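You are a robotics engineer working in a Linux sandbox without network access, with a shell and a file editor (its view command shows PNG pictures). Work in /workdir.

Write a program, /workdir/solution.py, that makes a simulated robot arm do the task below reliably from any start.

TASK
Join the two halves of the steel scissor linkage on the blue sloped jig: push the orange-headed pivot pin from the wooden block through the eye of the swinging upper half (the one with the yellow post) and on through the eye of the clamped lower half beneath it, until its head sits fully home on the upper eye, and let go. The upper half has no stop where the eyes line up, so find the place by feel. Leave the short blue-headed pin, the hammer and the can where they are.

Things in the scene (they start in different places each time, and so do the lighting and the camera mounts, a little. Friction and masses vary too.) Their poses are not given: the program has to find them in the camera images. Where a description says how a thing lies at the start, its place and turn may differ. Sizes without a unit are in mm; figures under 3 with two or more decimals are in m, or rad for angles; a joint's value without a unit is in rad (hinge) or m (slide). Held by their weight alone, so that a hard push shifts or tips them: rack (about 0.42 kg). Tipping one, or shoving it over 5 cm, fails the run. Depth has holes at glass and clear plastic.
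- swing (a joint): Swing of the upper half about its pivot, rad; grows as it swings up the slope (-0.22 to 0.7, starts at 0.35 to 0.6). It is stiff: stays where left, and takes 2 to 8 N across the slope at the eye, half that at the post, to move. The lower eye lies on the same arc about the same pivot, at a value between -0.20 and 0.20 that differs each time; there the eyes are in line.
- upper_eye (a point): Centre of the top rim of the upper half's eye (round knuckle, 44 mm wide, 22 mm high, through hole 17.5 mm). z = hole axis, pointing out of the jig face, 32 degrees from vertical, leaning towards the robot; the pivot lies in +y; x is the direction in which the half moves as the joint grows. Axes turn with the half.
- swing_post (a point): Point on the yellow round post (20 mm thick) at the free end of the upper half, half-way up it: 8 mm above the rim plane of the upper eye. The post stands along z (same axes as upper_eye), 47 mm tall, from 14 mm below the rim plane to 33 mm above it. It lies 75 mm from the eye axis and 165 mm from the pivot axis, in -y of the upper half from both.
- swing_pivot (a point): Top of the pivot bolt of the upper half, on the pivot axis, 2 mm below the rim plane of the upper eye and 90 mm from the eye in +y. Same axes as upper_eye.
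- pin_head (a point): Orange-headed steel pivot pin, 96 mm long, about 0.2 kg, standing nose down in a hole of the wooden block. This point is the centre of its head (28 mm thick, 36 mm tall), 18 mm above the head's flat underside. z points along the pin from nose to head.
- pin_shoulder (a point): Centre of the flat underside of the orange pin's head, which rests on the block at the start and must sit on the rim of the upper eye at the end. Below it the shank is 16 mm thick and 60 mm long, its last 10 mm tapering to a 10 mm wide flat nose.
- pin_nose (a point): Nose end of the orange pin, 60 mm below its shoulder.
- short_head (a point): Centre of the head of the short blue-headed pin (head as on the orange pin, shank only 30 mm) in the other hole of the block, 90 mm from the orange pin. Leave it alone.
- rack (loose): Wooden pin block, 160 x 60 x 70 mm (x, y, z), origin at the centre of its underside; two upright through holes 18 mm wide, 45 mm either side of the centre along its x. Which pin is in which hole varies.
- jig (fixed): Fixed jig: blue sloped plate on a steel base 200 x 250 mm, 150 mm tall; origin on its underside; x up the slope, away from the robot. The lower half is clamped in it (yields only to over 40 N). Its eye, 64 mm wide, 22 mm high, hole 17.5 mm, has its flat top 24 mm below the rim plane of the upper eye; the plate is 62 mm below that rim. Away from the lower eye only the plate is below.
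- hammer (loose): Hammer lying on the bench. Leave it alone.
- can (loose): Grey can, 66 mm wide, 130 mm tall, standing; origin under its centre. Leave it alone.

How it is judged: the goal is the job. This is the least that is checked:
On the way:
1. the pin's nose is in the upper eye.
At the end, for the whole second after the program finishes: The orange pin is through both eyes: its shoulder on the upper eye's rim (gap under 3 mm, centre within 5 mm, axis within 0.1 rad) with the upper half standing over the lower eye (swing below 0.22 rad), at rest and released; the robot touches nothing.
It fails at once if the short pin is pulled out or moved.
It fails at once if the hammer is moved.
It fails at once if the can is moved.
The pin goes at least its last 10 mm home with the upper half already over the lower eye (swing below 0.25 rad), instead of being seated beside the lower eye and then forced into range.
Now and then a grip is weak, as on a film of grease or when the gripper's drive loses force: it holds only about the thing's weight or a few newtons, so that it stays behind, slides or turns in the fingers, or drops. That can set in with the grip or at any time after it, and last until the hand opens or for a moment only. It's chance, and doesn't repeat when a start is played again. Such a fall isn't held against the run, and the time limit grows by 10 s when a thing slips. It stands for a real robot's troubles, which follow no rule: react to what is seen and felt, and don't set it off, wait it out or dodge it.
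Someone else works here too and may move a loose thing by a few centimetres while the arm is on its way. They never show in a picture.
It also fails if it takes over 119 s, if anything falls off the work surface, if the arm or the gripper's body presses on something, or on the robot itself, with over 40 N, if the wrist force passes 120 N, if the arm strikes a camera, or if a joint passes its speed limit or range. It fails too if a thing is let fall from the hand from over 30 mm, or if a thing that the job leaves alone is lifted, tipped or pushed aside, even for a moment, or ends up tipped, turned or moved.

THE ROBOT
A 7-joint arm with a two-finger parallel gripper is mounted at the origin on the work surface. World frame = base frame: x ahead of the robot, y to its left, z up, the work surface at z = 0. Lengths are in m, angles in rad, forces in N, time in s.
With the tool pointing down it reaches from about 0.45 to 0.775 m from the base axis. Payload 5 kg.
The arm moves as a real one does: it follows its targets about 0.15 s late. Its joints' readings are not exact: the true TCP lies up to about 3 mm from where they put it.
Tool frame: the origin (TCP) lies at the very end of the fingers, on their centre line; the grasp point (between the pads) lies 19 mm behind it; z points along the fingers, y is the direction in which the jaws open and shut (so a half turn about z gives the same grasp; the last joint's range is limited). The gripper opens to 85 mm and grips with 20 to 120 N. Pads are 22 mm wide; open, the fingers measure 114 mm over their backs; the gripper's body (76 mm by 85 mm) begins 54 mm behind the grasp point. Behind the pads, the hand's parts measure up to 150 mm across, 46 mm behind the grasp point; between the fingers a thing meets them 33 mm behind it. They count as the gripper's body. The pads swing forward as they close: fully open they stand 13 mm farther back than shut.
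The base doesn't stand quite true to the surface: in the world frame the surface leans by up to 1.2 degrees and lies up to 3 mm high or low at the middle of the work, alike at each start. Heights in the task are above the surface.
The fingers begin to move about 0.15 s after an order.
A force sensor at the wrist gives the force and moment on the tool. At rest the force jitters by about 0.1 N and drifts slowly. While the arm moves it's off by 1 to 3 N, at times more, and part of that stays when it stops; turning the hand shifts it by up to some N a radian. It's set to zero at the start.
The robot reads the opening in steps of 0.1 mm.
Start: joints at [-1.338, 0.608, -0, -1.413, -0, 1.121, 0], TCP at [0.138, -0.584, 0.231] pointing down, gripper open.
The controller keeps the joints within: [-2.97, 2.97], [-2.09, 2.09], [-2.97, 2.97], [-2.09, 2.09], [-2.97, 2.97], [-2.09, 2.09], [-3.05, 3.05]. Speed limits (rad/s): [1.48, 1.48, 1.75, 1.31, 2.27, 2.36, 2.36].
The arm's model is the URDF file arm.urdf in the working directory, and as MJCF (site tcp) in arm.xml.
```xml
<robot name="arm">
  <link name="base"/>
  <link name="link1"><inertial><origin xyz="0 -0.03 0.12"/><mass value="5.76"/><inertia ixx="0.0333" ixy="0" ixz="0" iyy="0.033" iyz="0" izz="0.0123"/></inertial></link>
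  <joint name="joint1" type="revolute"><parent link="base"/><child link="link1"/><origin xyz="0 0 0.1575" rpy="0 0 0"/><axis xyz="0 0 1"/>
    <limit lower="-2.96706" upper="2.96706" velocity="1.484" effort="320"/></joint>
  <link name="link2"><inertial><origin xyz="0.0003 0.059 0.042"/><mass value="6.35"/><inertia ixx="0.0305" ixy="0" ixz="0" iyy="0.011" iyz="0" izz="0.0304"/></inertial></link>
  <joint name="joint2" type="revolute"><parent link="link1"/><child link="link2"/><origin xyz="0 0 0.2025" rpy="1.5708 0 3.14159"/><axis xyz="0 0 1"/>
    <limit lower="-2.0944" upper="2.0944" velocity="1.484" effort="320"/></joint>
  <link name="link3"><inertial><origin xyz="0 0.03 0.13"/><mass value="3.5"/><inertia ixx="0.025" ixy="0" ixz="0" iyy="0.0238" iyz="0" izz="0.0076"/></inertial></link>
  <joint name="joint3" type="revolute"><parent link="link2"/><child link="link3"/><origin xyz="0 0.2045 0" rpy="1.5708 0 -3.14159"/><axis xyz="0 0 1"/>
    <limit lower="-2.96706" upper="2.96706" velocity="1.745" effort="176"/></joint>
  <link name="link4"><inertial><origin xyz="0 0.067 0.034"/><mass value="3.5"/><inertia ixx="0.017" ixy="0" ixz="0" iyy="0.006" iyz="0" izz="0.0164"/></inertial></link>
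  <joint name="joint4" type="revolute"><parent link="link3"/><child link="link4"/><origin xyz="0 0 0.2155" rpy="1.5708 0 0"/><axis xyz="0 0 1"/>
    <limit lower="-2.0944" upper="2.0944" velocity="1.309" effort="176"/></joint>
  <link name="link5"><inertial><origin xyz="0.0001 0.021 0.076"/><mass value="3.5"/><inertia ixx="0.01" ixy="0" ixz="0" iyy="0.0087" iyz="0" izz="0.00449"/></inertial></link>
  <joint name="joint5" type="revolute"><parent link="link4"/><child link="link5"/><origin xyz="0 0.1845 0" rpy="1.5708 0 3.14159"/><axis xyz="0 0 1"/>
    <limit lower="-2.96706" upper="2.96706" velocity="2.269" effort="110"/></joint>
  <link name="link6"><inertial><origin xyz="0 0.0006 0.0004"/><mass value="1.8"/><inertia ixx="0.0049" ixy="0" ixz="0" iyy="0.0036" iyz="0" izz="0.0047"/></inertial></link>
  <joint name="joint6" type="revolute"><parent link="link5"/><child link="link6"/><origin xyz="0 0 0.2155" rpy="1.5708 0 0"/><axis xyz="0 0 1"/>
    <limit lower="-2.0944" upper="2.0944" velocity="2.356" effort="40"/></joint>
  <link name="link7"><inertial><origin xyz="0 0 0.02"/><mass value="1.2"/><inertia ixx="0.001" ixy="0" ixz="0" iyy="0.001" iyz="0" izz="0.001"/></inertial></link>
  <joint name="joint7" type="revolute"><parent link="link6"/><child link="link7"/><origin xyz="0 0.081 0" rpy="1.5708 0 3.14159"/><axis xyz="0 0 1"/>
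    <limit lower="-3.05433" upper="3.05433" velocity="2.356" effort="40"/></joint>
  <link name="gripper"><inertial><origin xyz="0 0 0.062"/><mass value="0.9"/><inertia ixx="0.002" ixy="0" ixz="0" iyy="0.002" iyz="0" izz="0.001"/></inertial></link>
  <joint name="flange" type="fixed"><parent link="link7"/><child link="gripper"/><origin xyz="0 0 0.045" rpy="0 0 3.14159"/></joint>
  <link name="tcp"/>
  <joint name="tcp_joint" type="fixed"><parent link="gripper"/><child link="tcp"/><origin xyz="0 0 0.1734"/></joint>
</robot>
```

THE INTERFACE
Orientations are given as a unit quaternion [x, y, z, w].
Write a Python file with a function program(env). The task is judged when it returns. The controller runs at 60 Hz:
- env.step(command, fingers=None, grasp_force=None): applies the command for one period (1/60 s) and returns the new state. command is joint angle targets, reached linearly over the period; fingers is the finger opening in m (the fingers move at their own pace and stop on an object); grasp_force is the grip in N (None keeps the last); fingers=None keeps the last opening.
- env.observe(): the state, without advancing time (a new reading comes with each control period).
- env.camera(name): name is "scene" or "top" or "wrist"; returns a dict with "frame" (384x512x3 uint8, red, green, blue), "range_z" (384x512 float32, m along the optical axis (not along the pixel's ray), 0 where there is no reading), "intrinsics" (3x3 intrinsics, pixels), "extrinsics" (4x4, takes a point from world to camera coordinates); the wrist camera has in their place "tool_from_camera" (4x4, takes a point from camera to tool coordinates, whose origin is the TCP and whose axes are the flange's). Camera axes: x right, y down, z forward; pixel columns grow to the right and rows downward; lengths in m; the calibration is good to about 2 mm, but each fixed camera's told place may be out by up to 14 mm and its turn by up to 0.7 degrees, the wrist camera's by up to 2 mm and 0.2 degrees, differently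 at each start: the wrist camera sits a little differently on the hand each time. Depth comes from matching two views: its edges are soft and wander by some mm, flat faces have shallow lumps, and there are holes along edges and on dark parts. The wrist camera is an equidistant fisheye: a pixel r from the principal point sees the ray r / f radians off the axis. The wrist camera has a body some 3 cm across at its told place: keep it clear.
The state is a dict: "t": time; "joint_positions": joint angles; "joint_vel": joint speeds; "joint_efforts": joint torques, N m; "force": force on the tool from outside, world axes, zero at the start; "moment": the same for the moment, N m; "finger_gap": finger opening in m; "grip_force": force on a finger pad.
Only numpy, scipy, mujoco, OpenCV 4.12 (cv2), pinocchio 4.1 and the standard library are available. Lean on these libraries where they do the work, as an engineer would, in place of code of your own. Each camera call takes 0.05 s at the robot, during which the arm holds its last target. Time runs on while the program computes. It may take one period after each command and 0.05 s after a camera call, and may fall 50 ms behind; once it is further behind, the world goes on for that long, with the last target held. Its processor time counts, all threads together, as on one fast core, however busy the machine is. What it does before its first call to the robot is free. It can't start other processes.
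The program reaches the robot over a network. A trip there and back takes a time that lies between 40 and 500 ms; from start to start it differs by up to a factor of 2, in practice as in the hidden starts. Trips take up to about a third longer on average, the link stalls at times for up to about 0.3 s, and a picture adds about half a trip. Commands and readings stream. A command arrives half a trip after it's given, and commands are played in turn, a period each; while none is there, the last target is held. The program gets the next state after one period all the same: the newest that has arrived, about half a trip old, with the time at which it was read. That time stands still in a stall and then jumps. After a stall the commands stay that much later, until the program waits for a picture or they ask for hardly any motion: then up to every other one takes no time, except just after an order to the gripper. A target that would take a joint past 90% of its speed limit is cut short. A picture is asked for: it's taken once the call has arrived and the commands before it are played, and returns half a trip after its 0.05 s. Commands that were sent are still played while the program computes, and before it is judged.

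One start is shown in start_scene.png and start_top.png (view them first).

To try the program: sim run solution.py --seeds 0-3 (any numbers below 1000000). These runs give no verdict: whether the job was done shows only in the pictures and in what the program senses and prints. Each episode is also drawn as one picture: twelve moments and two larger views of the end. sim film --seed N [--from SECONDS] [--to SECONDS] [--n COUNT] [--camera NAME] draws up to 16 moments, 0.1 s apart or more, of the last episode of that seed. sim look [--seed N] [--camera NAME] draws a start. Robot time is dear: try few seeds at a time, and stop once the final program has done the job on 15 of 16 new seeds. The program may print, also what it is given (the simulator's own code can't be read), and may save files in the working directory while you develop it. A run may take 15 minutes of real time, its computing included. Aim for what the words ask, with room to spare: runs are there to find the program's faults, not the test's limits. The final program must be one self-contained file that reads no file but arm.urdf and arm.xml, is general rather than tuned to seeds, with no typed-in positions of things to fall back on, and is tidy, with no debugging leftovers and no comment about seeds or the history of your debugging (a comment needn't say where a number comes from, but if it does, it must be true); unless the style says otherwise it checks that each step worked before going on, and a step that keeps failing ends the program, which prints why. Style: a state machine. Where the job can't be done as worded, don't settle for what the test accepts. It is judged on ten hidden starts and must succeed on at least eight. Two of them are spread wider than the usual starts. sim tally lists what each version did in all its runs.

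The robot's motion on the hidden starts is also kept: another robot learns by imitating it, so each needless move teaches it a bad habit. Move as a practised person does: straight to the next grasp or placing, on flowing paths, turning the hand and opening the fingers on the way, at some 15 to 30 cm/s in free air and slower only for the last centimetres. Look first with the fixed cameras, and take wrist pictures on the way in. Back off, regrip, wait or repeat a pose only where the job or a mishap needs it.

View /workdir/start_scene.png

View /workdir/start_top.png

```bash
cd /workdir; ls -la; cat arm.xml; sim --help; sim run --help; sim film --help; sim look --help; nproc; which python python3; python3 -c "import matplotlib; print('mpl')"
```

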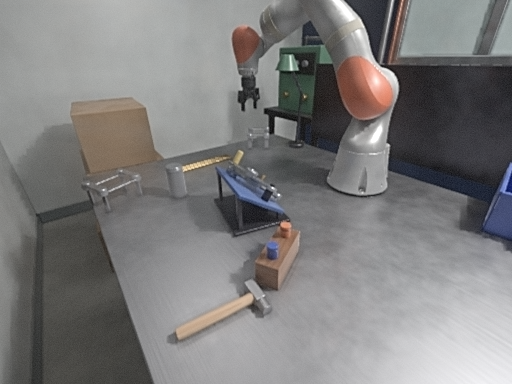

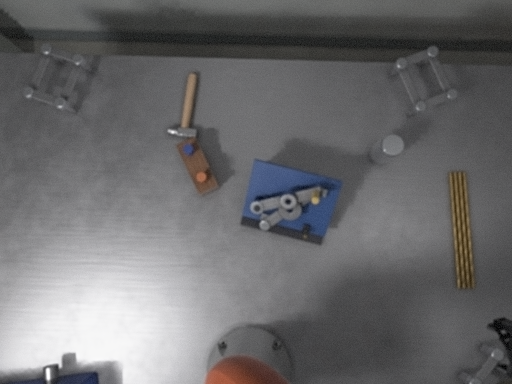

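```text
total 532
drwxr-xr-x  3 agent agent   4096 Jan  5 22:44 .
drwxr-xr-x 23 root  root    4096 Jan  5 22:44 ..
-rw-r--r--  1 agent agent   3293 Jan  1  1970 arm.urdf
-rw-r--r--  1 agent agent   2247 Jan  1  1970 arm.xml
drwxr-xr-x  2 agent agent   4096 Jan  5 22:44 pics
-rw-r--r--  1 agent agent 267938 Jan  1  1970 start_scene.png
-rw-r--r--  1 agent agent 253663 Jan  1  1970 start_top.png
<mujoco model="arm">
  <compiler angle="radian" eulerseq="XYZ"/>
  <worldbody>
    <body name="link1" pos="0 0 0.1575" euler="0 0 0">
      <joint name="joint1" axis="0 0 1" range="-2.96706 2.96706" armature="6.59"/>
      <inertial pos="0 -0.03 0.12" mass="5.76" fullinertia="0.0333 0.033 0.0123 0 0 0"/>
      <body name="link2" pos="0 0 0.2025" euler="1.5708 0 3.14159">
        <joint name="joint2" axis="0 0 1" range="-2.0944 2.0944" armature="6.58"/>
        <inertial pos="0.0003 0.059 0.042" mass="6.35" fullinertia="0.0305 0.011 0.0304 0 0 0"/>
        <body name="link3" pos="0 0.2045 0" euler="1.5708 0 -3.14159">
          <joint name="joint3" axis="0 0 1" range="-2.96706 2.96706" armature="3.12"/>
          <inertial pos="0 0.03 0.13" mass="3.5" fullinertia="0.025 0.0238 0.0076 0 0 0"/>
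          <body name="link4" pos="0 0 0.2155" euler="1.5708 0 0">
            <joint name="joint4" axis="0 0 1" range="-2.0944 2.0944" armature="3.12"/>
            <inertial pos="0 0.067 0.034" mass="3.5" fullinertia="0.017 0.006 0.0164 0 0 0"/>
            <body name="link5" pos="0 0.1845 0" euler="1.5708 0 3.14159">
              <joint name="joint5" axis="0 0 1" range="-2.96706 2.96706" armature="1.76"/>
              <inertial pos="0.0001 0.021 0.076" mass="3.5" fullinertia="0.01 0.0087 0.00449 0 0 0"/>
              <body name="link6" pos="0 0 0.2155" euler="1.5708 0 0">
                <joint name="joint6" axis="0 0 1" range="-2.0944 2.0944" armature="0.512"/>
                <inertial pos="0 0.0006 0.0004" mass="1.8" fullinertia="0.0049 0.0036 0.0047 0 0 0"/>
                <body name="link7" pos="0 0.081 0" euler="1.5708 0 3.14159">
                  <joint name="joint7" axis="0 0 1" range="-3.05433 3.05433" armature="0.504"/>
                  <inertial pos="0 0 0.02" mass="1.2" fullinertia="0.001 0.001 0.001 0 0 0"/>
                  <body name="gripper" pos="0 0 0.045" euler="0 0 3.14159">
                    <inertial pos="0 0 0.062" mass="0.9" diaginertia="0.002 0.002 0.001"/>
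                    <site name="tcp" pos="0 0 0.1734"/>
                  </body>
                </body>
              </body>
            </body>
          </body>
        </body>
      </body>
    </body>
  </worldbody>
</mujoco>usage: sim [-h] {run,look,film,tally} ...

positional arguments:
  {run,look,film,tally}

options:
  -h, --help            show this help message and exit
usage: sim run [-h] [--seeds SEEDS] [--film] program

positional arguments:
  program

options:
  -h, --help     show this help message and exit
  --seeds SEEDS
  --film
usage: sim film [-h] [--seed SEED] [--from START] [--to STOP] [--n N]
                [--camera CAMERA]

options:
  -h, --help       show this help message and exit
  --seed SEED
  --from START
  --to STOP
  --n N
  --camera CAMERA
usage: sim look [-h] [--seed SEED] [--camera CAMERA]

options:
  -h, --help       show this help message and exit
  --seed SEED
  --camera CAMERA
4
/bin/python
/bin/python3
Traceback (most recent call last):
  File "<string>", line 1, in <module>
    import matplotlib; print('mpl')
    ^^^^^^^^^^^^^^^^^
ModuleNotFoundError: No module named 'matplotlib'
```

```bash
cd /workdir; mkdir -p dev data; cat > dev/grab.py <<'E'
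import numpy as np, pickle, time
def program(env):
    s=env.observe(); d={'s':s}
    print(s)
    for n in ['scene','top','wrist']:
        d[n]=env.camera(n); print(n, env.observe()['t'])
    import os
    k=len([f for f in os.listdir('/workdir/data') if f.startswith('g')])
    tag='%08d'%int(abs(d['top']['extrinsics'][0,3])*1e8)
    print(tag)
    pickle.dump(d,open('/workdir/data/g%s.pkl'%tag,'wb'))
    for n in ['scene','top','wrist']:
        print({k:np.round(v,3) for k,v in d[n].items() if k not in('frame','range_z')})
E
time sim run dev/grab.py --seeds 0-5; ls data pics; sim tally
```

```text
seed 0: ran (3.18 s)
  peaks (forces smoothed over 0.04 s; joint_speed as a share of its limit): {'wrist_N': 0.04, 'joint_speed': 0.0}
  printed:
    {'t': 0.0, 'joint_positions': array([-1.33800540e+00,  6.07797215e-01,  1.03845923e-05, -1.41319751e+00,
            2.51164360e-08,  1.12058629e+00,  1.01887528e-05]), 'joint_vel': array([-0.00104805, -0.00059853, -0.00093082, -0.0003671 ,  0.00033499,
            0.00058596,  0.00023836]), 'joint_efforts': array([-7.41369121e-01, -5.85178969e+01, -8.31968552e-01,  2.37341880e+01,
           -6.62737522e-01,  3.03592302e-02,  8.21022004e-03]), 'force': array([0., 0., 0.]), 'moment': array([-0.00417909, -0.00270319, -0.00628602]), 'grip_force': 0.0, 'finger_gap': 0.085432}
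    scene 0.425
    top 1.025
    wrist 1.6833
    01317985
    {'intrinsics': array([[256.907,   0.   , 253.731],
           [  0.   , 256.907, 192.956],
           [  0.   ,   0.   ,   1.   ]]), 'extrinsics': array([[-7.990e-01,  6.010e-01, -1.000e-03,  4.000e-01],
           [ 3.070e-01,  4.070e-01, -8.600e-01, -4.400e-02],
           [-5.170e-01, -6.880e-01, -5.100e-01,  1.115e+00],
           [ 0.000e+00,  0.000e+00,  0.000e+00,  1.000e+00]])}
    {'intrinsics': array([[417.249,   0.   , 260.558],
           [  0.   , 417.249, 189.767],
           [  0.   ,   0.   ,   1.   ]]), 'extrinsics': array([[-0.013, -1.   ,  0.007, -0.013],
           [-0.989,  0.012, -0.145,  0.531],
           [ 0.145, -0.009, -0.989,  1.197],
           [ 0.   ,  0.   ,  0.   ,  1.   ]])}
    {'intrinsics': array([[297.319,   0.   , 254.068],
           [  0.   , 297.319, 192.109],
           [  0.   ,   0.   ,   1.   ]]), 'tool_from_camera': array([[ 0.001, -0.952, -0.306,  0.078],
           [ 1.   ,  0.001,  0.   ,  0.023],
           [ 0.   , -0.306,  0.952, -0.142],
           [ 0.   ,  0.   ,  0.   ,  1.   ]])}
seed 1: ran (3.76 s)
  peaks (forces smoothed over 0.04 s; joint_speed as a share of its limit): {'wrist_N': 0.04, 'joint_speed': 0.0}
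  printed:
    {'t': 0.0, 'joint_positions': array([-1.33799887e+00,  6.07803201e-01,  1.27534746e-06, -1.41320401e+00,
            1.87028371e-06,  1.12060356e+00, -2.72192521e-06]), 'joint_vel': array([-0.00088152, -0.00017563,  0.0012418 ,  0.00061804,  0.00047794,
           -0.00027842,  0.00056461]), 'joint_efforts': array([-7.40175104e-01, -5.85090123e+01, -8.27697391e-01,  2.37447641e+01,
           -6.54823214e-01,  3.37715471e-02,  8.07111077e-03]), 'force': array([0., 0., 0.]), 'moment': array([ 0.00620311, -0.01419242,  0.00419897]), 'grip_force': 0.0, 'finger_gap': 0.085432}
    scene 0.55
    top 1.3083
    wrist 2.2
    01519358
    {'intrinsics': array([[256.907,   0.   , 253.731],
           [  0.   , 256.907, 192.956],
           [  0.   ,   0.   ,   1.   ]]), 'extrinsics': array([[-0.783,  0.623, -0.007,  0.394],
           [ 0.311,  0.382, -0.87 , -0.063],
           [-0.539, -0.683, -0.492,  1.091],
           [ 0.   ,  0.   ,  0.   ,  1.   ]])}
    {'intrinsics': array([[417.249,   0.   , 260.558],
           [  0.   , 417.249, 189.767],
           [  0.   ,   0.   ,   1.   ]]), 'extrinsics': array([[-0.02 , -1.   , -0.003,  0.015],
           [-0.988,  0.02 , -0.155,  0.517],
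           [ 0.155,  0.   , -0.988,  1.211],
           [ 0.   ,  0.   ,  0.   ,  1.   ]])}
    {'intrinsics': array([[297.319,   0.   , 254.068],
           [  0.   , 297.319, 192.109],
           [  0.   ,   0.   ,   1.   ]]), 'tool_from_camera': array([[ 0.001, -0.952, -0.306,  0.078],
           [ 1.   ,  0.001,  0.   ,  0.023],
           [ 0.   , -0.306,  0.952, -0.142],
           [ 0.   ,  0.   ,  0.   ,  1.   ]])}
seed 2: ran (3.21 s)
  peaks (forces smoothed over 0.04 s; joint_speed as a share of its limit): {'wrist_N': 0.04, 'joint_speed': 0.0}
  printed:
    {'t': 0.0, 'joint_positions': array([-1.33799007e+00,  6.07803424e-01,  5.47636890e-06, -1.41319812e+00,
           -5.23621205e-06,  1.12060880e+00,  1.63116175e-06]), 'joint_vel': array([ 0.00080059,  0.00027873,  0.00069472, -0.00119729,  0.00033736,
           -0.00085947,  0.0002126 ]), 'joint_efforts': array([-7.41529403e-01, -5.85171674e+01, -8.40976159e-01,  2.37340911e+01,
           -6.60303485e-01,  3.09622168e-02, -1.39990220e-03]), 'force': array([0., 0., 0.]), 'moment': array([ 0.00156223,  0.00815026, -0.00443894]), 'grip_force': 0.0, 'finger_gap': 0.085432}
    scene 0.425
    top 1.05
    wrist 1.7083
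    02628450
    {'intrinsics': array([[256.907,   0.   , 253.731],
           [  0.   , 256.907, 192.956],
           [  0.   ,   0.   ,   1.   ]]), 'extrinsics': array([[-0.797,  0.603, -0.034,  0.42 ],
           [ 0.322,  0.377, -0.869, -0.066],
           [-0.511, -0.703, -0.494,  1.116],
           [ 0.   ,  0.   ,  0.   ,  1.   ]])}
    {'intrinsics': array([[417.249,   0.   , 260.558],
           [  0.   , 417.249, 189.767],
           [  0.   ,   0.   ,   1.   ]]), 'extrinsics': array([[ 0.013, -0.999,  0.031, -0.026],
           [-0.988, -0.017, -0.153,  0.536],
           [ 0.153, -0.028, -0.988,  1.223],
           [ 0.   ,  0.   ,  0.   ,  1.   ]])}
    {'intrinsics': array([[297.319,   0.   , 254.068],
           [  0.   , 297.319, 192.109],
           [  0.   ,   0.   ,   1.   ]]), 'tool_from_camera': array([[ 0.001, -0.952, -0.306,  0.078],
           [ 1.   ,  0.001,  0.   ,  0.023],
           [ 0.   , -0.306,  0.952, -0.142],
           [ 0.   ,  0.   ,  0.   ,  1.   ]])}
seed 3: ran (3.85 s)
  peaks (forces smoothed over 0.04 s; joint_speed as a share of its limit): {'wrist_N': 0.04, 'joint_speed': 0.0}
  printed:
    {'t': 0.0, 'joint_positions': array([-1.33799641e+00,  6.07802249e-01, -1.04760370e-06, -1.41319886e+00,
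            1.06614604e-05,  1.12060012e+00,  3.69083981e-06]), 'joint_vel': array([ 2.06167984e-04,  5.03474564e-04, -2.12442484e-04, -9.32155566e-04,
           -2.14347355e-04, -1.83568839e-03,  6.41010703e-05]), 'joint_efforts': array([-7.32509197e-01, -5.85133733e+01, -8.36337596e-01,  2.37259772e+01,
           -6.60534469e-01,  3.61190737e-02,  9.92536916e-03]), 'force': array([0., 0., 0.]), 'moment': array([-0.00412844, -0.00573927, -0.00877635]), 'grip_force': 0.0, 'finger_gap': 0.085432}
    scene 0.575
    top 1.4583
    wrist 2.3
    01062107
    {'intrinsics': array([[256.907,   0.   , 253.731],
           [  0.   , 256.907, 192.956],
           [  0.   ,   0.   ,   1.   ]]), 'extrinsics': array([[-0.794,  0.607, -0.025,  0.421],
           [ 0.319,  0.382, -0.867, -0.061],
           [-0.517, -0.697, -0.497,  1.112],
           [ 0.   ,  0.   ,  0.   ,  1.   ]])}
    {'intrinsics': array([[417.249,   0.   , 260.558],
           [  0.   , 417.249, 189.767],
           [  0.   ,   0.   ,   1.   ]]), 'extrinsics': array([[ 0.024, -1.   ,  0.003, -0.011],
           [-0.993, -0.024, -0.12 ,  0.506],
           [ 0.12 ,  0.   , -0.993,  1.238],
           [ 0.   ,  0.   ,  0.   ,  1.   ]])}
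    {'intrinsics': array([[297.319,   0.   , 254.068],
           [  0.   , 297.319, 192.109],
           [  0.   ,   0.   ,   1.   ]]), 'tool_from_camera': array([[ 0.001, -0.952, -0.306,  0.078],
           [ 1.   ,  0.001,  0.   ,  0.023],
           [ 0.   , -0.306,  0.952, -0.142],
           [ 0.   ,  0.   ,  0.   ,  1.   ]])}
seed 4: ran (3.2 s)
  peaks (forces smoothed over 0.04 s; joint_speed as a share of its limit): {'wrist_N': 0.04, 'joint_speed': 0.0}
  printed:
    {'t': 0.0, 'joint_positions': array([-1.33799733e+00,  6.07803476e-01,  3.63188596e-06, -1.41319362e+00,
            3.23282468e-06,  1.12059968e+00, -1.04836435e-05]), 'joint_vel': array([-2.38533146e-04, -6.32605227e-04, -5.10509498e-04, -9.85337099e-05,
            2.22402144e-04, -1.37091764e-03,  6.11485077e-05]), 'joint_efforts': array([-7.38341002e-01, -5.85243578e+01, -8.39584325e-01,  2.37357204e+01,
           -6.64576193e-01,  4.26586394e-02, -3.55220050e-03]), 'force': array([0., 0., 0.]), 'moment': array([ 0.01630134, -0.0117083 ,  0.01750577]), 'grip_force': 0.0, 'finger_gap': 0.085432}
    scene 0.4333
    top 1.0667
    wrist 1.7083
    00014291
    {'intrinsics': array([[256.907,   0.   , 253.731],
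           [  0.   , 256.907, 192.956],
           [  0.   ,   0.   ,   1.   ]]), 'extrinsics': array([[-0.779,  0.626, -0.019,  0.377],
           [ 0.312,  0.361, -0.879, -0.038],
           [-0.544, -0.691, -0.477,  1.14 ],
           [ 0.   ,  0.   ,  0.   ,  1.   ]])}
    {'intrinsics': array([[417.249,   0.   , 260.558],
           [  0.   , 417.249, 189.767],
           [  0.   ,   0.   ,   1.   ]]), 'extrinsics': array([[ 0.007, -1.   , -0.01 ,  0.   ],
           [-0.988, -0.005, -0.156,  0.522],
           [ 0.156,  0.011, -0.988,  1.209],
           [ 0.   ,  0.   ,  0.   ,  1.   ]])}
    {'intrinsics': array([[297.319,   0.   , 254.068],
           [  0.   , 297.319, 192.109],
           [  0.   ,   0.   ,   1.   ]]), 'tool_from_camera': array([[ 0.001, -0.952, -0.306,  0.078],
           [ 1.   ,  0.001,  0.   ,  0.023],
           [ 0.   , -0.306,  0.952, -0.142],
           [ 0.   ,  0.   ,  0.   ,  1.   ]])}
seed 5: ran (3.24 s)
  peaks (forces smoothed over 0.04 s; joint_speed as a share of its limit): {'wrist_N': 0.04, 'joint_speed': 0.0}
  printed:
    {'t': 0.0, 'joint_positions': array([-1.33799592e+00,  6.07796550e-01,  1.93346392e-06, -1.41320882e+00,
            4.47365350e-06,  1.12059147e+00, -1.24619951e-05]), 'joint_vel': array([-0.00046783, -0.00113635,  0.00035857, -0.00038485,  0.0002876 ,
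           -0.00257905, -0.00059909]), 'joint_efforts': array([-7.34635249e-01, -5.85265157e+01, -8.31441429e-01,  2.37218876e+01,
           -6.66179444e-01,  2.87557356e-02,  1.18358995e-02]), 'force': array([0., 0., 0.]), 'moment': array([-0.00137765,  0.00368753,  0.00591116]), 'grip_force': 0.0, 'finger_gap': 0.085432}
    scene 0.4167
    top 1.075
    wrist 1.75
    00730592
    {'intrinsics': array([[256.907,   0.   , 253.731],
           [  0.   , 256.907, 192.956],
           [  0.   ,   0.   ,   1.   ]]), 'extrinsics': array([[-0.817,  0.577,  0.007,  0.438],
           [ 0.274,  0.398, -0.875, -0.016],
           [-0.508, -0.713, -0.483,  1.098],
           [ 0.   ,  0.   ,  0.   ,  1.   ]])}
    {'intrinsics': array([[417.249,   0.   , 260.558],
           [  0.   , 417.249, 189.767],
           [  0.   ,   0.   ,   1.   ]]), 'extrinsics': array([[-0.022, -1.   ,  0.022, -0.007],
           [-0.99 ,  0.018, -0.143,  0.515],
           [ 0.142, -0.025, -0.99 ,  1.205],
           [ 0.   ,  0.   ,  0.   ,  1.   ]])}
    {'intrinsics': array([[297.319,   0.   , 254.068],
           [  0.   , 297.319, 192.109],
           [  0.   ,   0.   ,   1.   ]]), 'tool_from_camera': array([[ 0.001, -0.952, -0.306,  0.078],
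           [ 1.   ,  0.001,  0.   ,  0.023],
           [ 0.   , -0.306,  0.952, -0.142],
           [ 0.   ,  0.   ,  0.   ,  1.   ]])}
6 run
data:
g00014291.pkl
g00730592.pkl
g01062107.pkl
g01317985.pkl
g01519358.pkl
g02628450.pkl

pics:
version 1, dev/grab.py: 6 runs, on seeds 0-5; peak wrist force 0 N, highest fall 0 mm, largest shift of a thing to be left alone 0 mm
The program as it stands hasn't run.

real	0m8.921s
user	0m0.020s
sys	0m0.012s
```

```bash
cd /workdir; i=0; for t in 01317985 01519358 02628450 01062107 00014291 00730592; do mv data/g$t.pkl data/s$i.pkl; i=$((i+1)); done
cat > dev/v.py <<'E'
import pickle,numpy as np,cv2
T=[];S=[]
for i in range(6):
    d=pickle.load(open(f'data/s{i}.pkl','rb'))
    T.append(d['top']['frame'][...,::-1]);S.append(d['scene']['frame'][...,::-1])
cv2.imwrite('pics/a.png',np.vstack([np.hstack(T[:3]),np.hstack(T[3:])]))
cv2.imwrite('pics/b.png',np.vstack([np.hstack(S[:3]),np.hstack(S[3:])]))
d=pickle.load(open(f'data/s0.pkl','rb'))
o=[]
for n in ['top','scene']:
    c=d[n];K=c['intrinsics'];z=c['range_z'];v,u=np.mgrid[:384,:512]
    P=np.stack([(u-K[0,2])/K[0,0]*z,(v-K[1,2])/K[1,1]*z,z],-1);X=np.linalg.inv(c['extrinsics']);W=P@X[:3,:3].T+X[:3,3]
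    h=cv2.applyColorMap(np.clip((W[...,2]+.02)/.22*255,0,255).astype('u1'),cv2.COLORMAP_TURBO);h[z==0]=0
    o.append(np.hstack([cv2.resize(a[100:300,130:380],None,fx=3,fy=3,interpolation=0) for a in(c['frame'][...,::-1],h)]))
cv2.imwrite('pics/c.png',np.vstack(o))
cv2.imwrite('pics/d.png',d['wrist']['frame'][...,::-1])
E
python dev/v.py; sim look --seed 0
```

View /workdir/pics/a.png

View /workdir/pics/b.png

View /workdir/pics/c.png

View /workdir/pics/d.png

```text
picture: /workdir/pics/look_1.png
```

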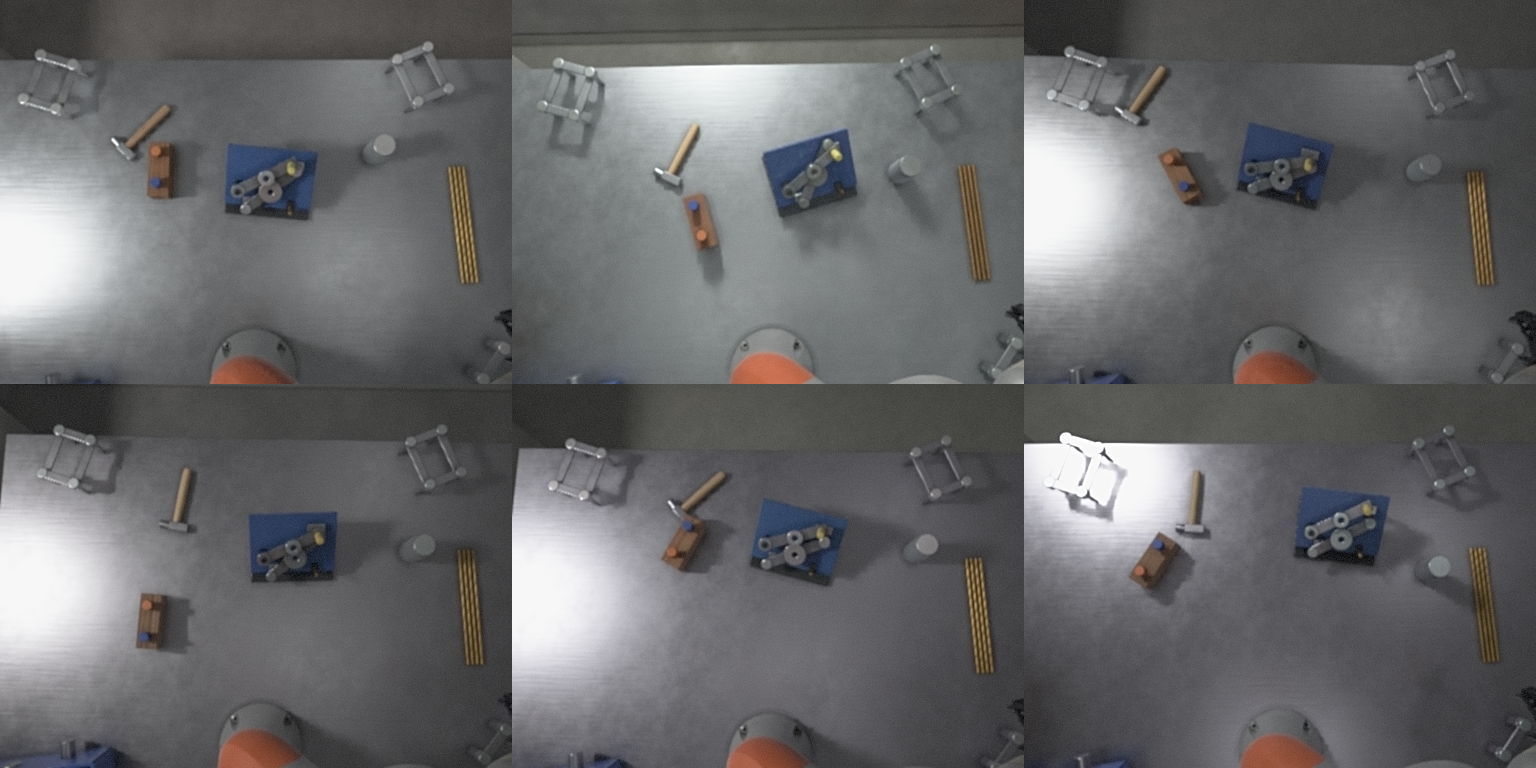

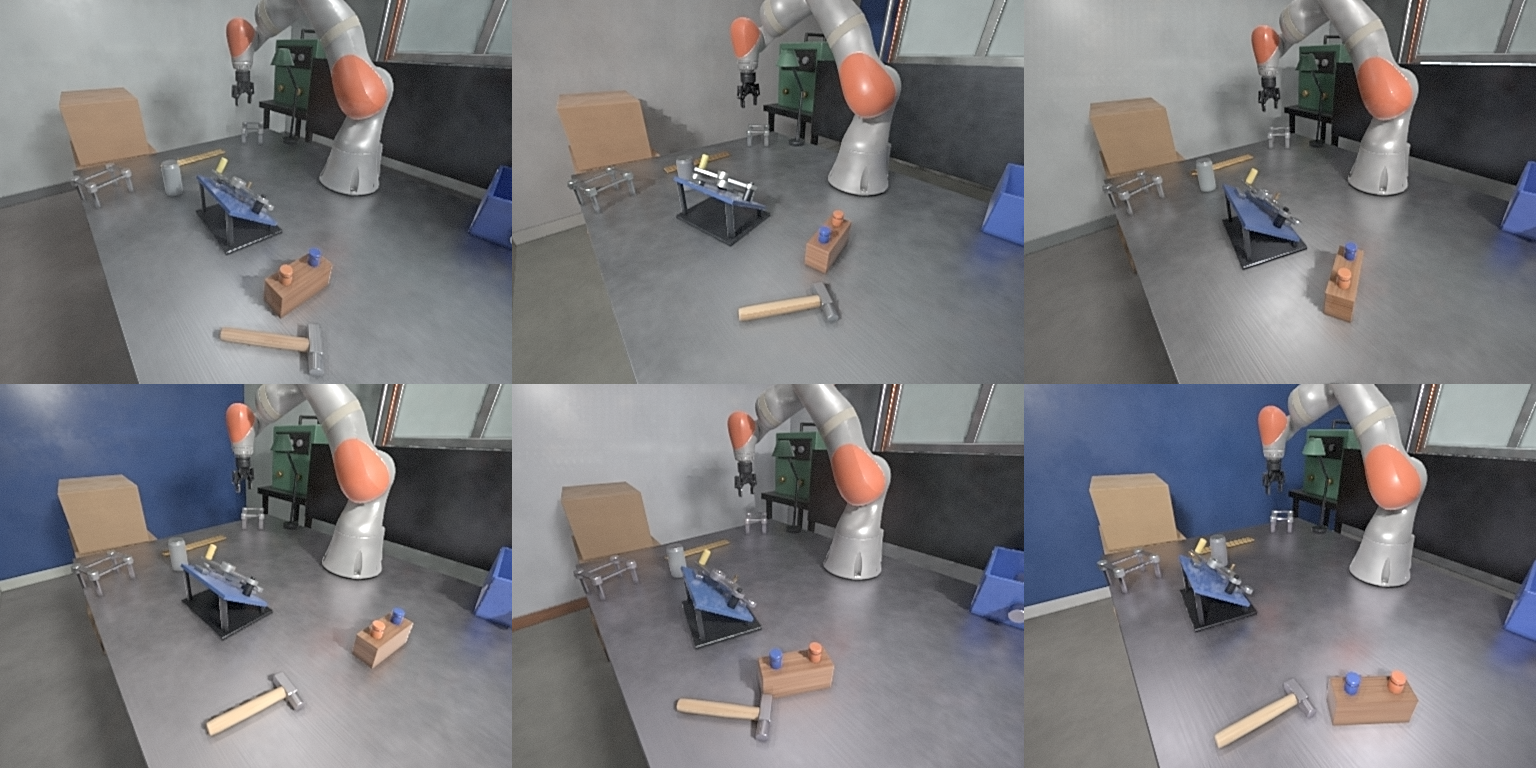

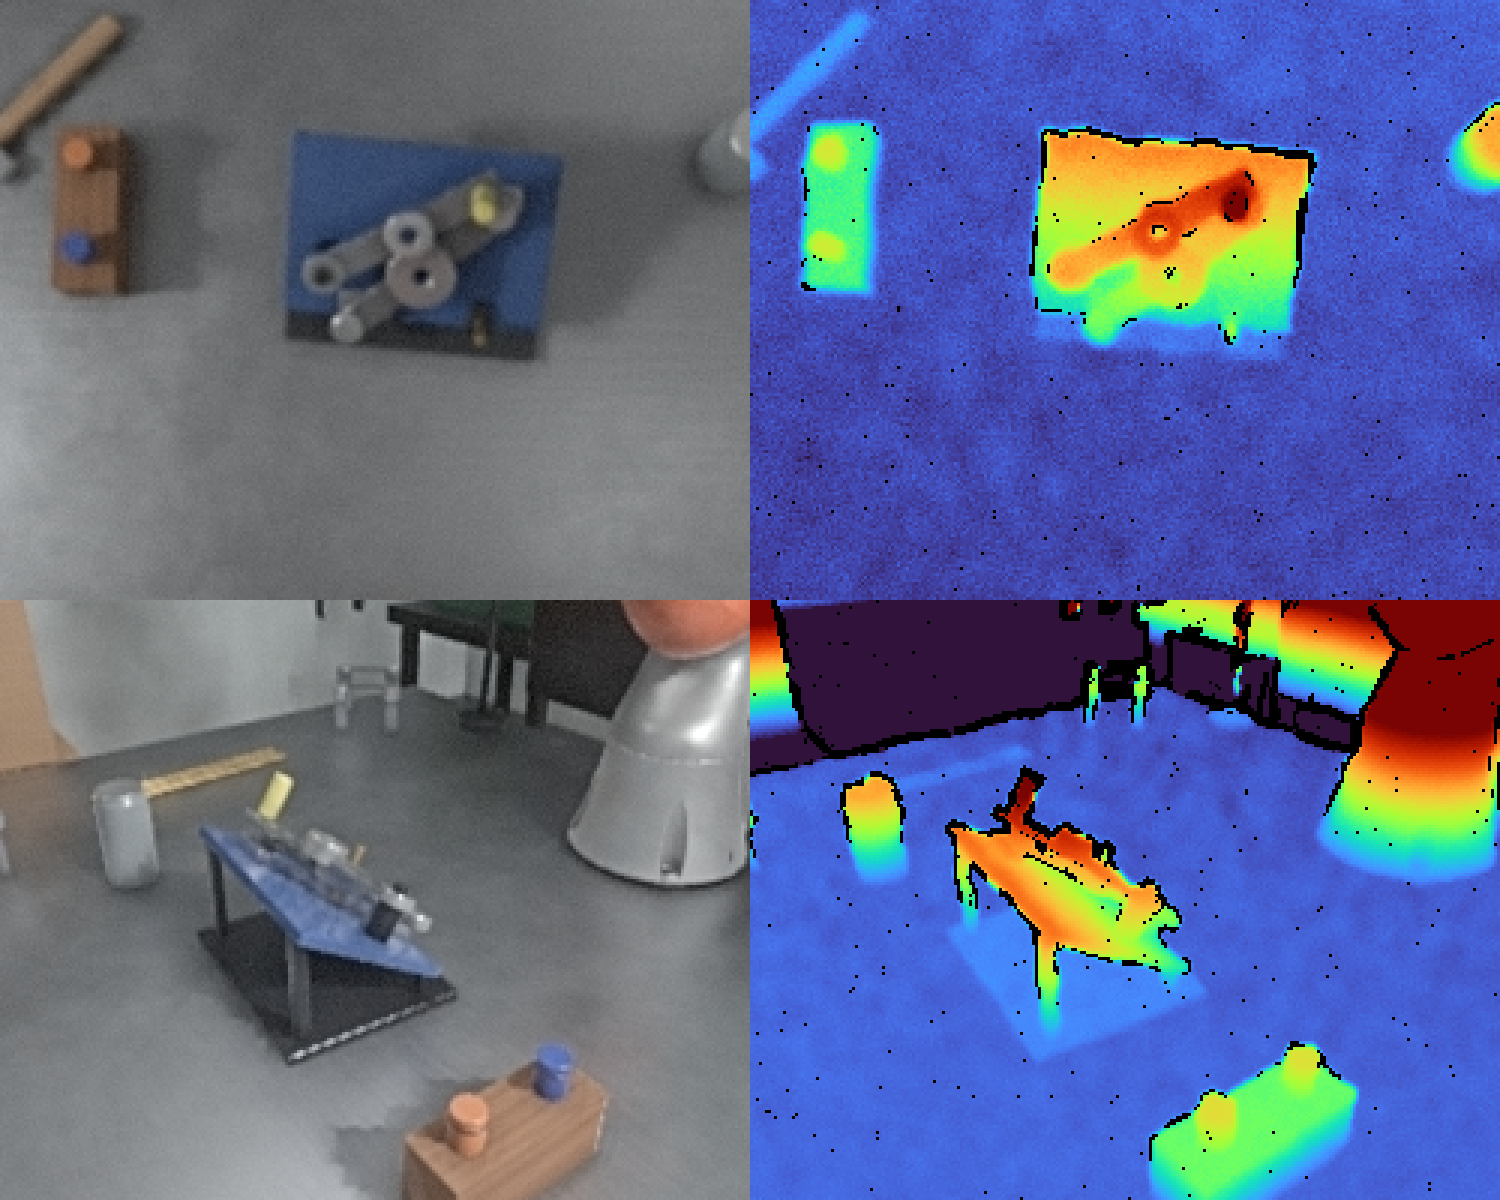

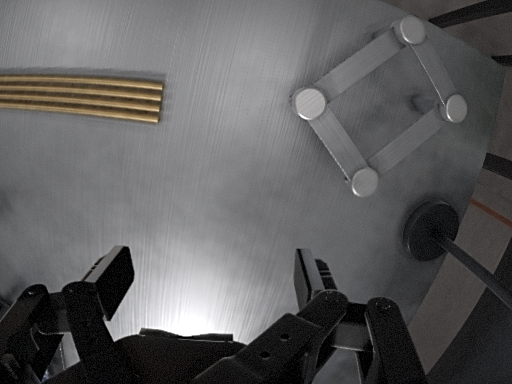

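```bash
cd /workdir; cat > dev/v2.py <<'E'
import pickle,numpy as np,cv2
np.set_printoptions(precision=4,suppress=True)
def plane(P,tols=(.02,.008,.004,.004)):
    k=np.ones(len(P),bool)
    for t in tols:
        c=P[k].mean(0);n=np.linalg.eigh(np.cov(P[k].T))[1][:,0];n*=np.sign(n[2]);k=abs((P-c)@n)<t
    return c,n,((P[k]-c)@n).std()
o=[]
for i in range(6):
    d=pickle.load(open(f'data/s{i}.pkl','rb'))
    c=d['top'];K=c['intrinsics'];z=c['range_z'];v,u=np.mgrid[:384,:512]
    P=np.stack([(u-K[0,2])/K[0,0]*z,(v-K[1,2])/K[1,1]*z,z],-1);X=np.linalg.inv(c['extrinsics']);W=P@X[:3,:3].T+X[:3,3]
    hsv=cv2.cvtColor(c['frame'],cv2.COLOR_RGB2HSV)
    ws=(z>0)&(W[...,0]>.25)&(W[...,0]<.85)&(abs(W[...,1])<.6)
    print(i,'table',plane(W[ws&(abs(W[...,2])<.04)]))
    m=ws&(abs(hsv[...,0].astype(int)-110)<12)&(hsv[...,1]>90)
    n,l,st,_=cv2.connectedComponentsWithStats(m.astype('u1'));k=1+st[1:,4].argmax()
    p,n,s=plane(W[l==k]);print('  plate',p,n,s,np.degrees(np.arccos(n[2])),np.median(hsv[l==k],0))
    ex=np.array([0,0,1])-n*n[2];ex/=np.linalg.norm(ex);ey=np.cross(n,ex);L=(W-p)@np.stack([ex,ey,n],1)
    near=ws&(np.linalg.norm(L[...,:2],axis=-1)<.06)&(abs(L[...,2]-.062)<.003);print('  eye',W[near].mean(0))
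    h=ws&(W[...,1]>.12)&(W[...,2]>.085)&(W[...,2]<.13)
    n_,l,st,_=cv2.connectedComponentsWithStats(h.astype('u1'))
    for k in range(1,n_):
        if st[k,4]>20: print('   head',st[k,4],W[l==k].mean(0),np.median(hsv[l==k],0))
    h=ws&(W[...,1]>.12)&(abs(W[...,2]-.07)<.012);print('   wood',np.median(hsv[h],0))
    g=np.arange(-.13,.13,.0007);G=p+.062*n-g[:,None,None]*ex-g[None,:,None]*ey
    C=G@c['extrinsics'][:3,:3].T+c['extrinsics'][:3,3];uv=(C[...,:2]/C[...,2:]*K[0,0]+K[:2,2]).astype('f4')
    hh=cv2.applyColorMap(np.clip(L[...,2]/.08*255,0,255).astype('u1'),cv2.COLORMAP_TURBO)
    o.append(np.hstack([cv2.remap(c['frame'][...,::-1],uv,None,cv2.INTER_CUBIC),cv2.remap(hh,uv,None,0)]))
cv2.imwrite('pics/a.png',np.vstack([np.hstack(o[i:i+2]) for i in(0,2,4)]))
E
python dev/v2.py
```

View /workdir/pics/a.png

```text
0 table (array([ 0.5273,  0.0035, -0.0012]), array([-0.0118,  0.004 ,  0.9999]), np.float64(0.0020318928904960554))
  plate [ 0.5688 -0.0458  0.107 ] [-0.5378  0.0597  0.841 ] 0.0019789082178352144 32.75576800593856 [110. 126. 101.]
  eye [ 0.5449 -0.0328  0.1635]
   head 144 [0.7742 0.5737 0.0923] [ 90.    2.  135.5]
   head 106 [0.6391 0.2765 0.0986] [ 11.  129.  150.5]
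   head 85 [0.5487 0.278  0.0978] [117.  90. 112.]
   wood [ 12.  98. 111.]
1 table (array([ 0.5326,  0.0186, -0.0129]), array([-0.0111, -0.0047,  0.9999]), np.float64(0.0020594723193978794))
  plate [ 0.5805 -0.1029  0.0924] [-0.5278 -0.1489  0.8362] 0.002010483421330754 33.25771567456014 [110. 116.  96.]
  eye [ 0.5509 -0.1073  0.1465]
   head 51 [0.7496 0.5889 0.089 ] [ 75.  11. 152.]
   head 64 [0.4717 0.2336 0.0915] [115.   93.5 143.5]
   head 49 [0.383  0.2092 0.0898] [ 10. 122. 187.]
   wood [ 12.  67. 131.]
2 table (array([0.5238, 0.0083, 0.0044]), array([-0.0194,  0.0029,  0.9998]), np.float64(0.0020558857827766928))
  plate [ 0.628  -0.0133  0.1172] [-0.5348  0.1311  0.8347] 0.0019632389551557904 33.4117048966948 [111. 117.  84.]
  eye [ 0.5892 -0.0024  0.1634]
   head 237 [0.7909 0.5686 0.0955] [105.   8. 130.]
   head 114 [0.6111 0.3174 0.1011] [ 11.  124.  134.5]
   head 97 [0.5332 0.2741 0.0996] [120.  77.  98.]
   wood [ 13.  93. 108.]
3 table (array([0.5337, 0.0016, 0.0061]), array([-0.0121,  0.0134,  0.9998]), np.float64(0.0020518315685595437))
  plate [ 0.6079 -0.088   0.1179] [-0.532  -0.0181  0.8465] 0.0019845039966896747 32.164705861937634 [110. 126.  84.]
  eye [ 0.5657 -0.089   0.164 ]
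   head 150 [0.7619 0.5683 0.0925] [102.5   6.  144. ]
   head 90 [0.3997 0.3217 0.0976] [ 10.  117.  141.5]
   head 100 [0.3128 0.3249 0.0981] [117.   74.5  95.5]
   wood [ 12.  76. 103.]
4 table (array([ 0.518 ,  0.0027, -0.0152]), array([-0.0103,  0.0045,  0.9999]), np.float64(0.002049878159660382))
  plate [ 0.6413 -0.0711  0.0965] [-0.5259  0.1463  0.8379] 0.001983252313505013 33.08588599005262 [109. 123.  95.]
  eye [ 0.6087 -0.0605  0.1474]
   head 24 [0.6572 0.2554 0.0887] [114.  105.5 118.5]
   head 35 [0.5772 0.2965 0.089 ] [  9. 128. 154.]
   wood [126.  14. 122.]
5 table (array([ 0.5182,  0.0244, -0.0121]), array([-0.0132,  0.0052,  0.9999]), np.float64(0.0020548451629921046))
  plate [ 0.6762 -0.1758  0.1001] [-0.5378  0.0804  0.8392] 0.001958105801815865 32.942918984190186 [110. 110.  89.]
  eye [ 0.6492 -0.1731  0.1552]
   head 40 [0.6002 0.3466 0.0899] [114.  96. 131.]
   head 55 [0.5239 0.393  0.0903] [  9. 118. 156.]
   wood [ 12.  43. 114.]
```

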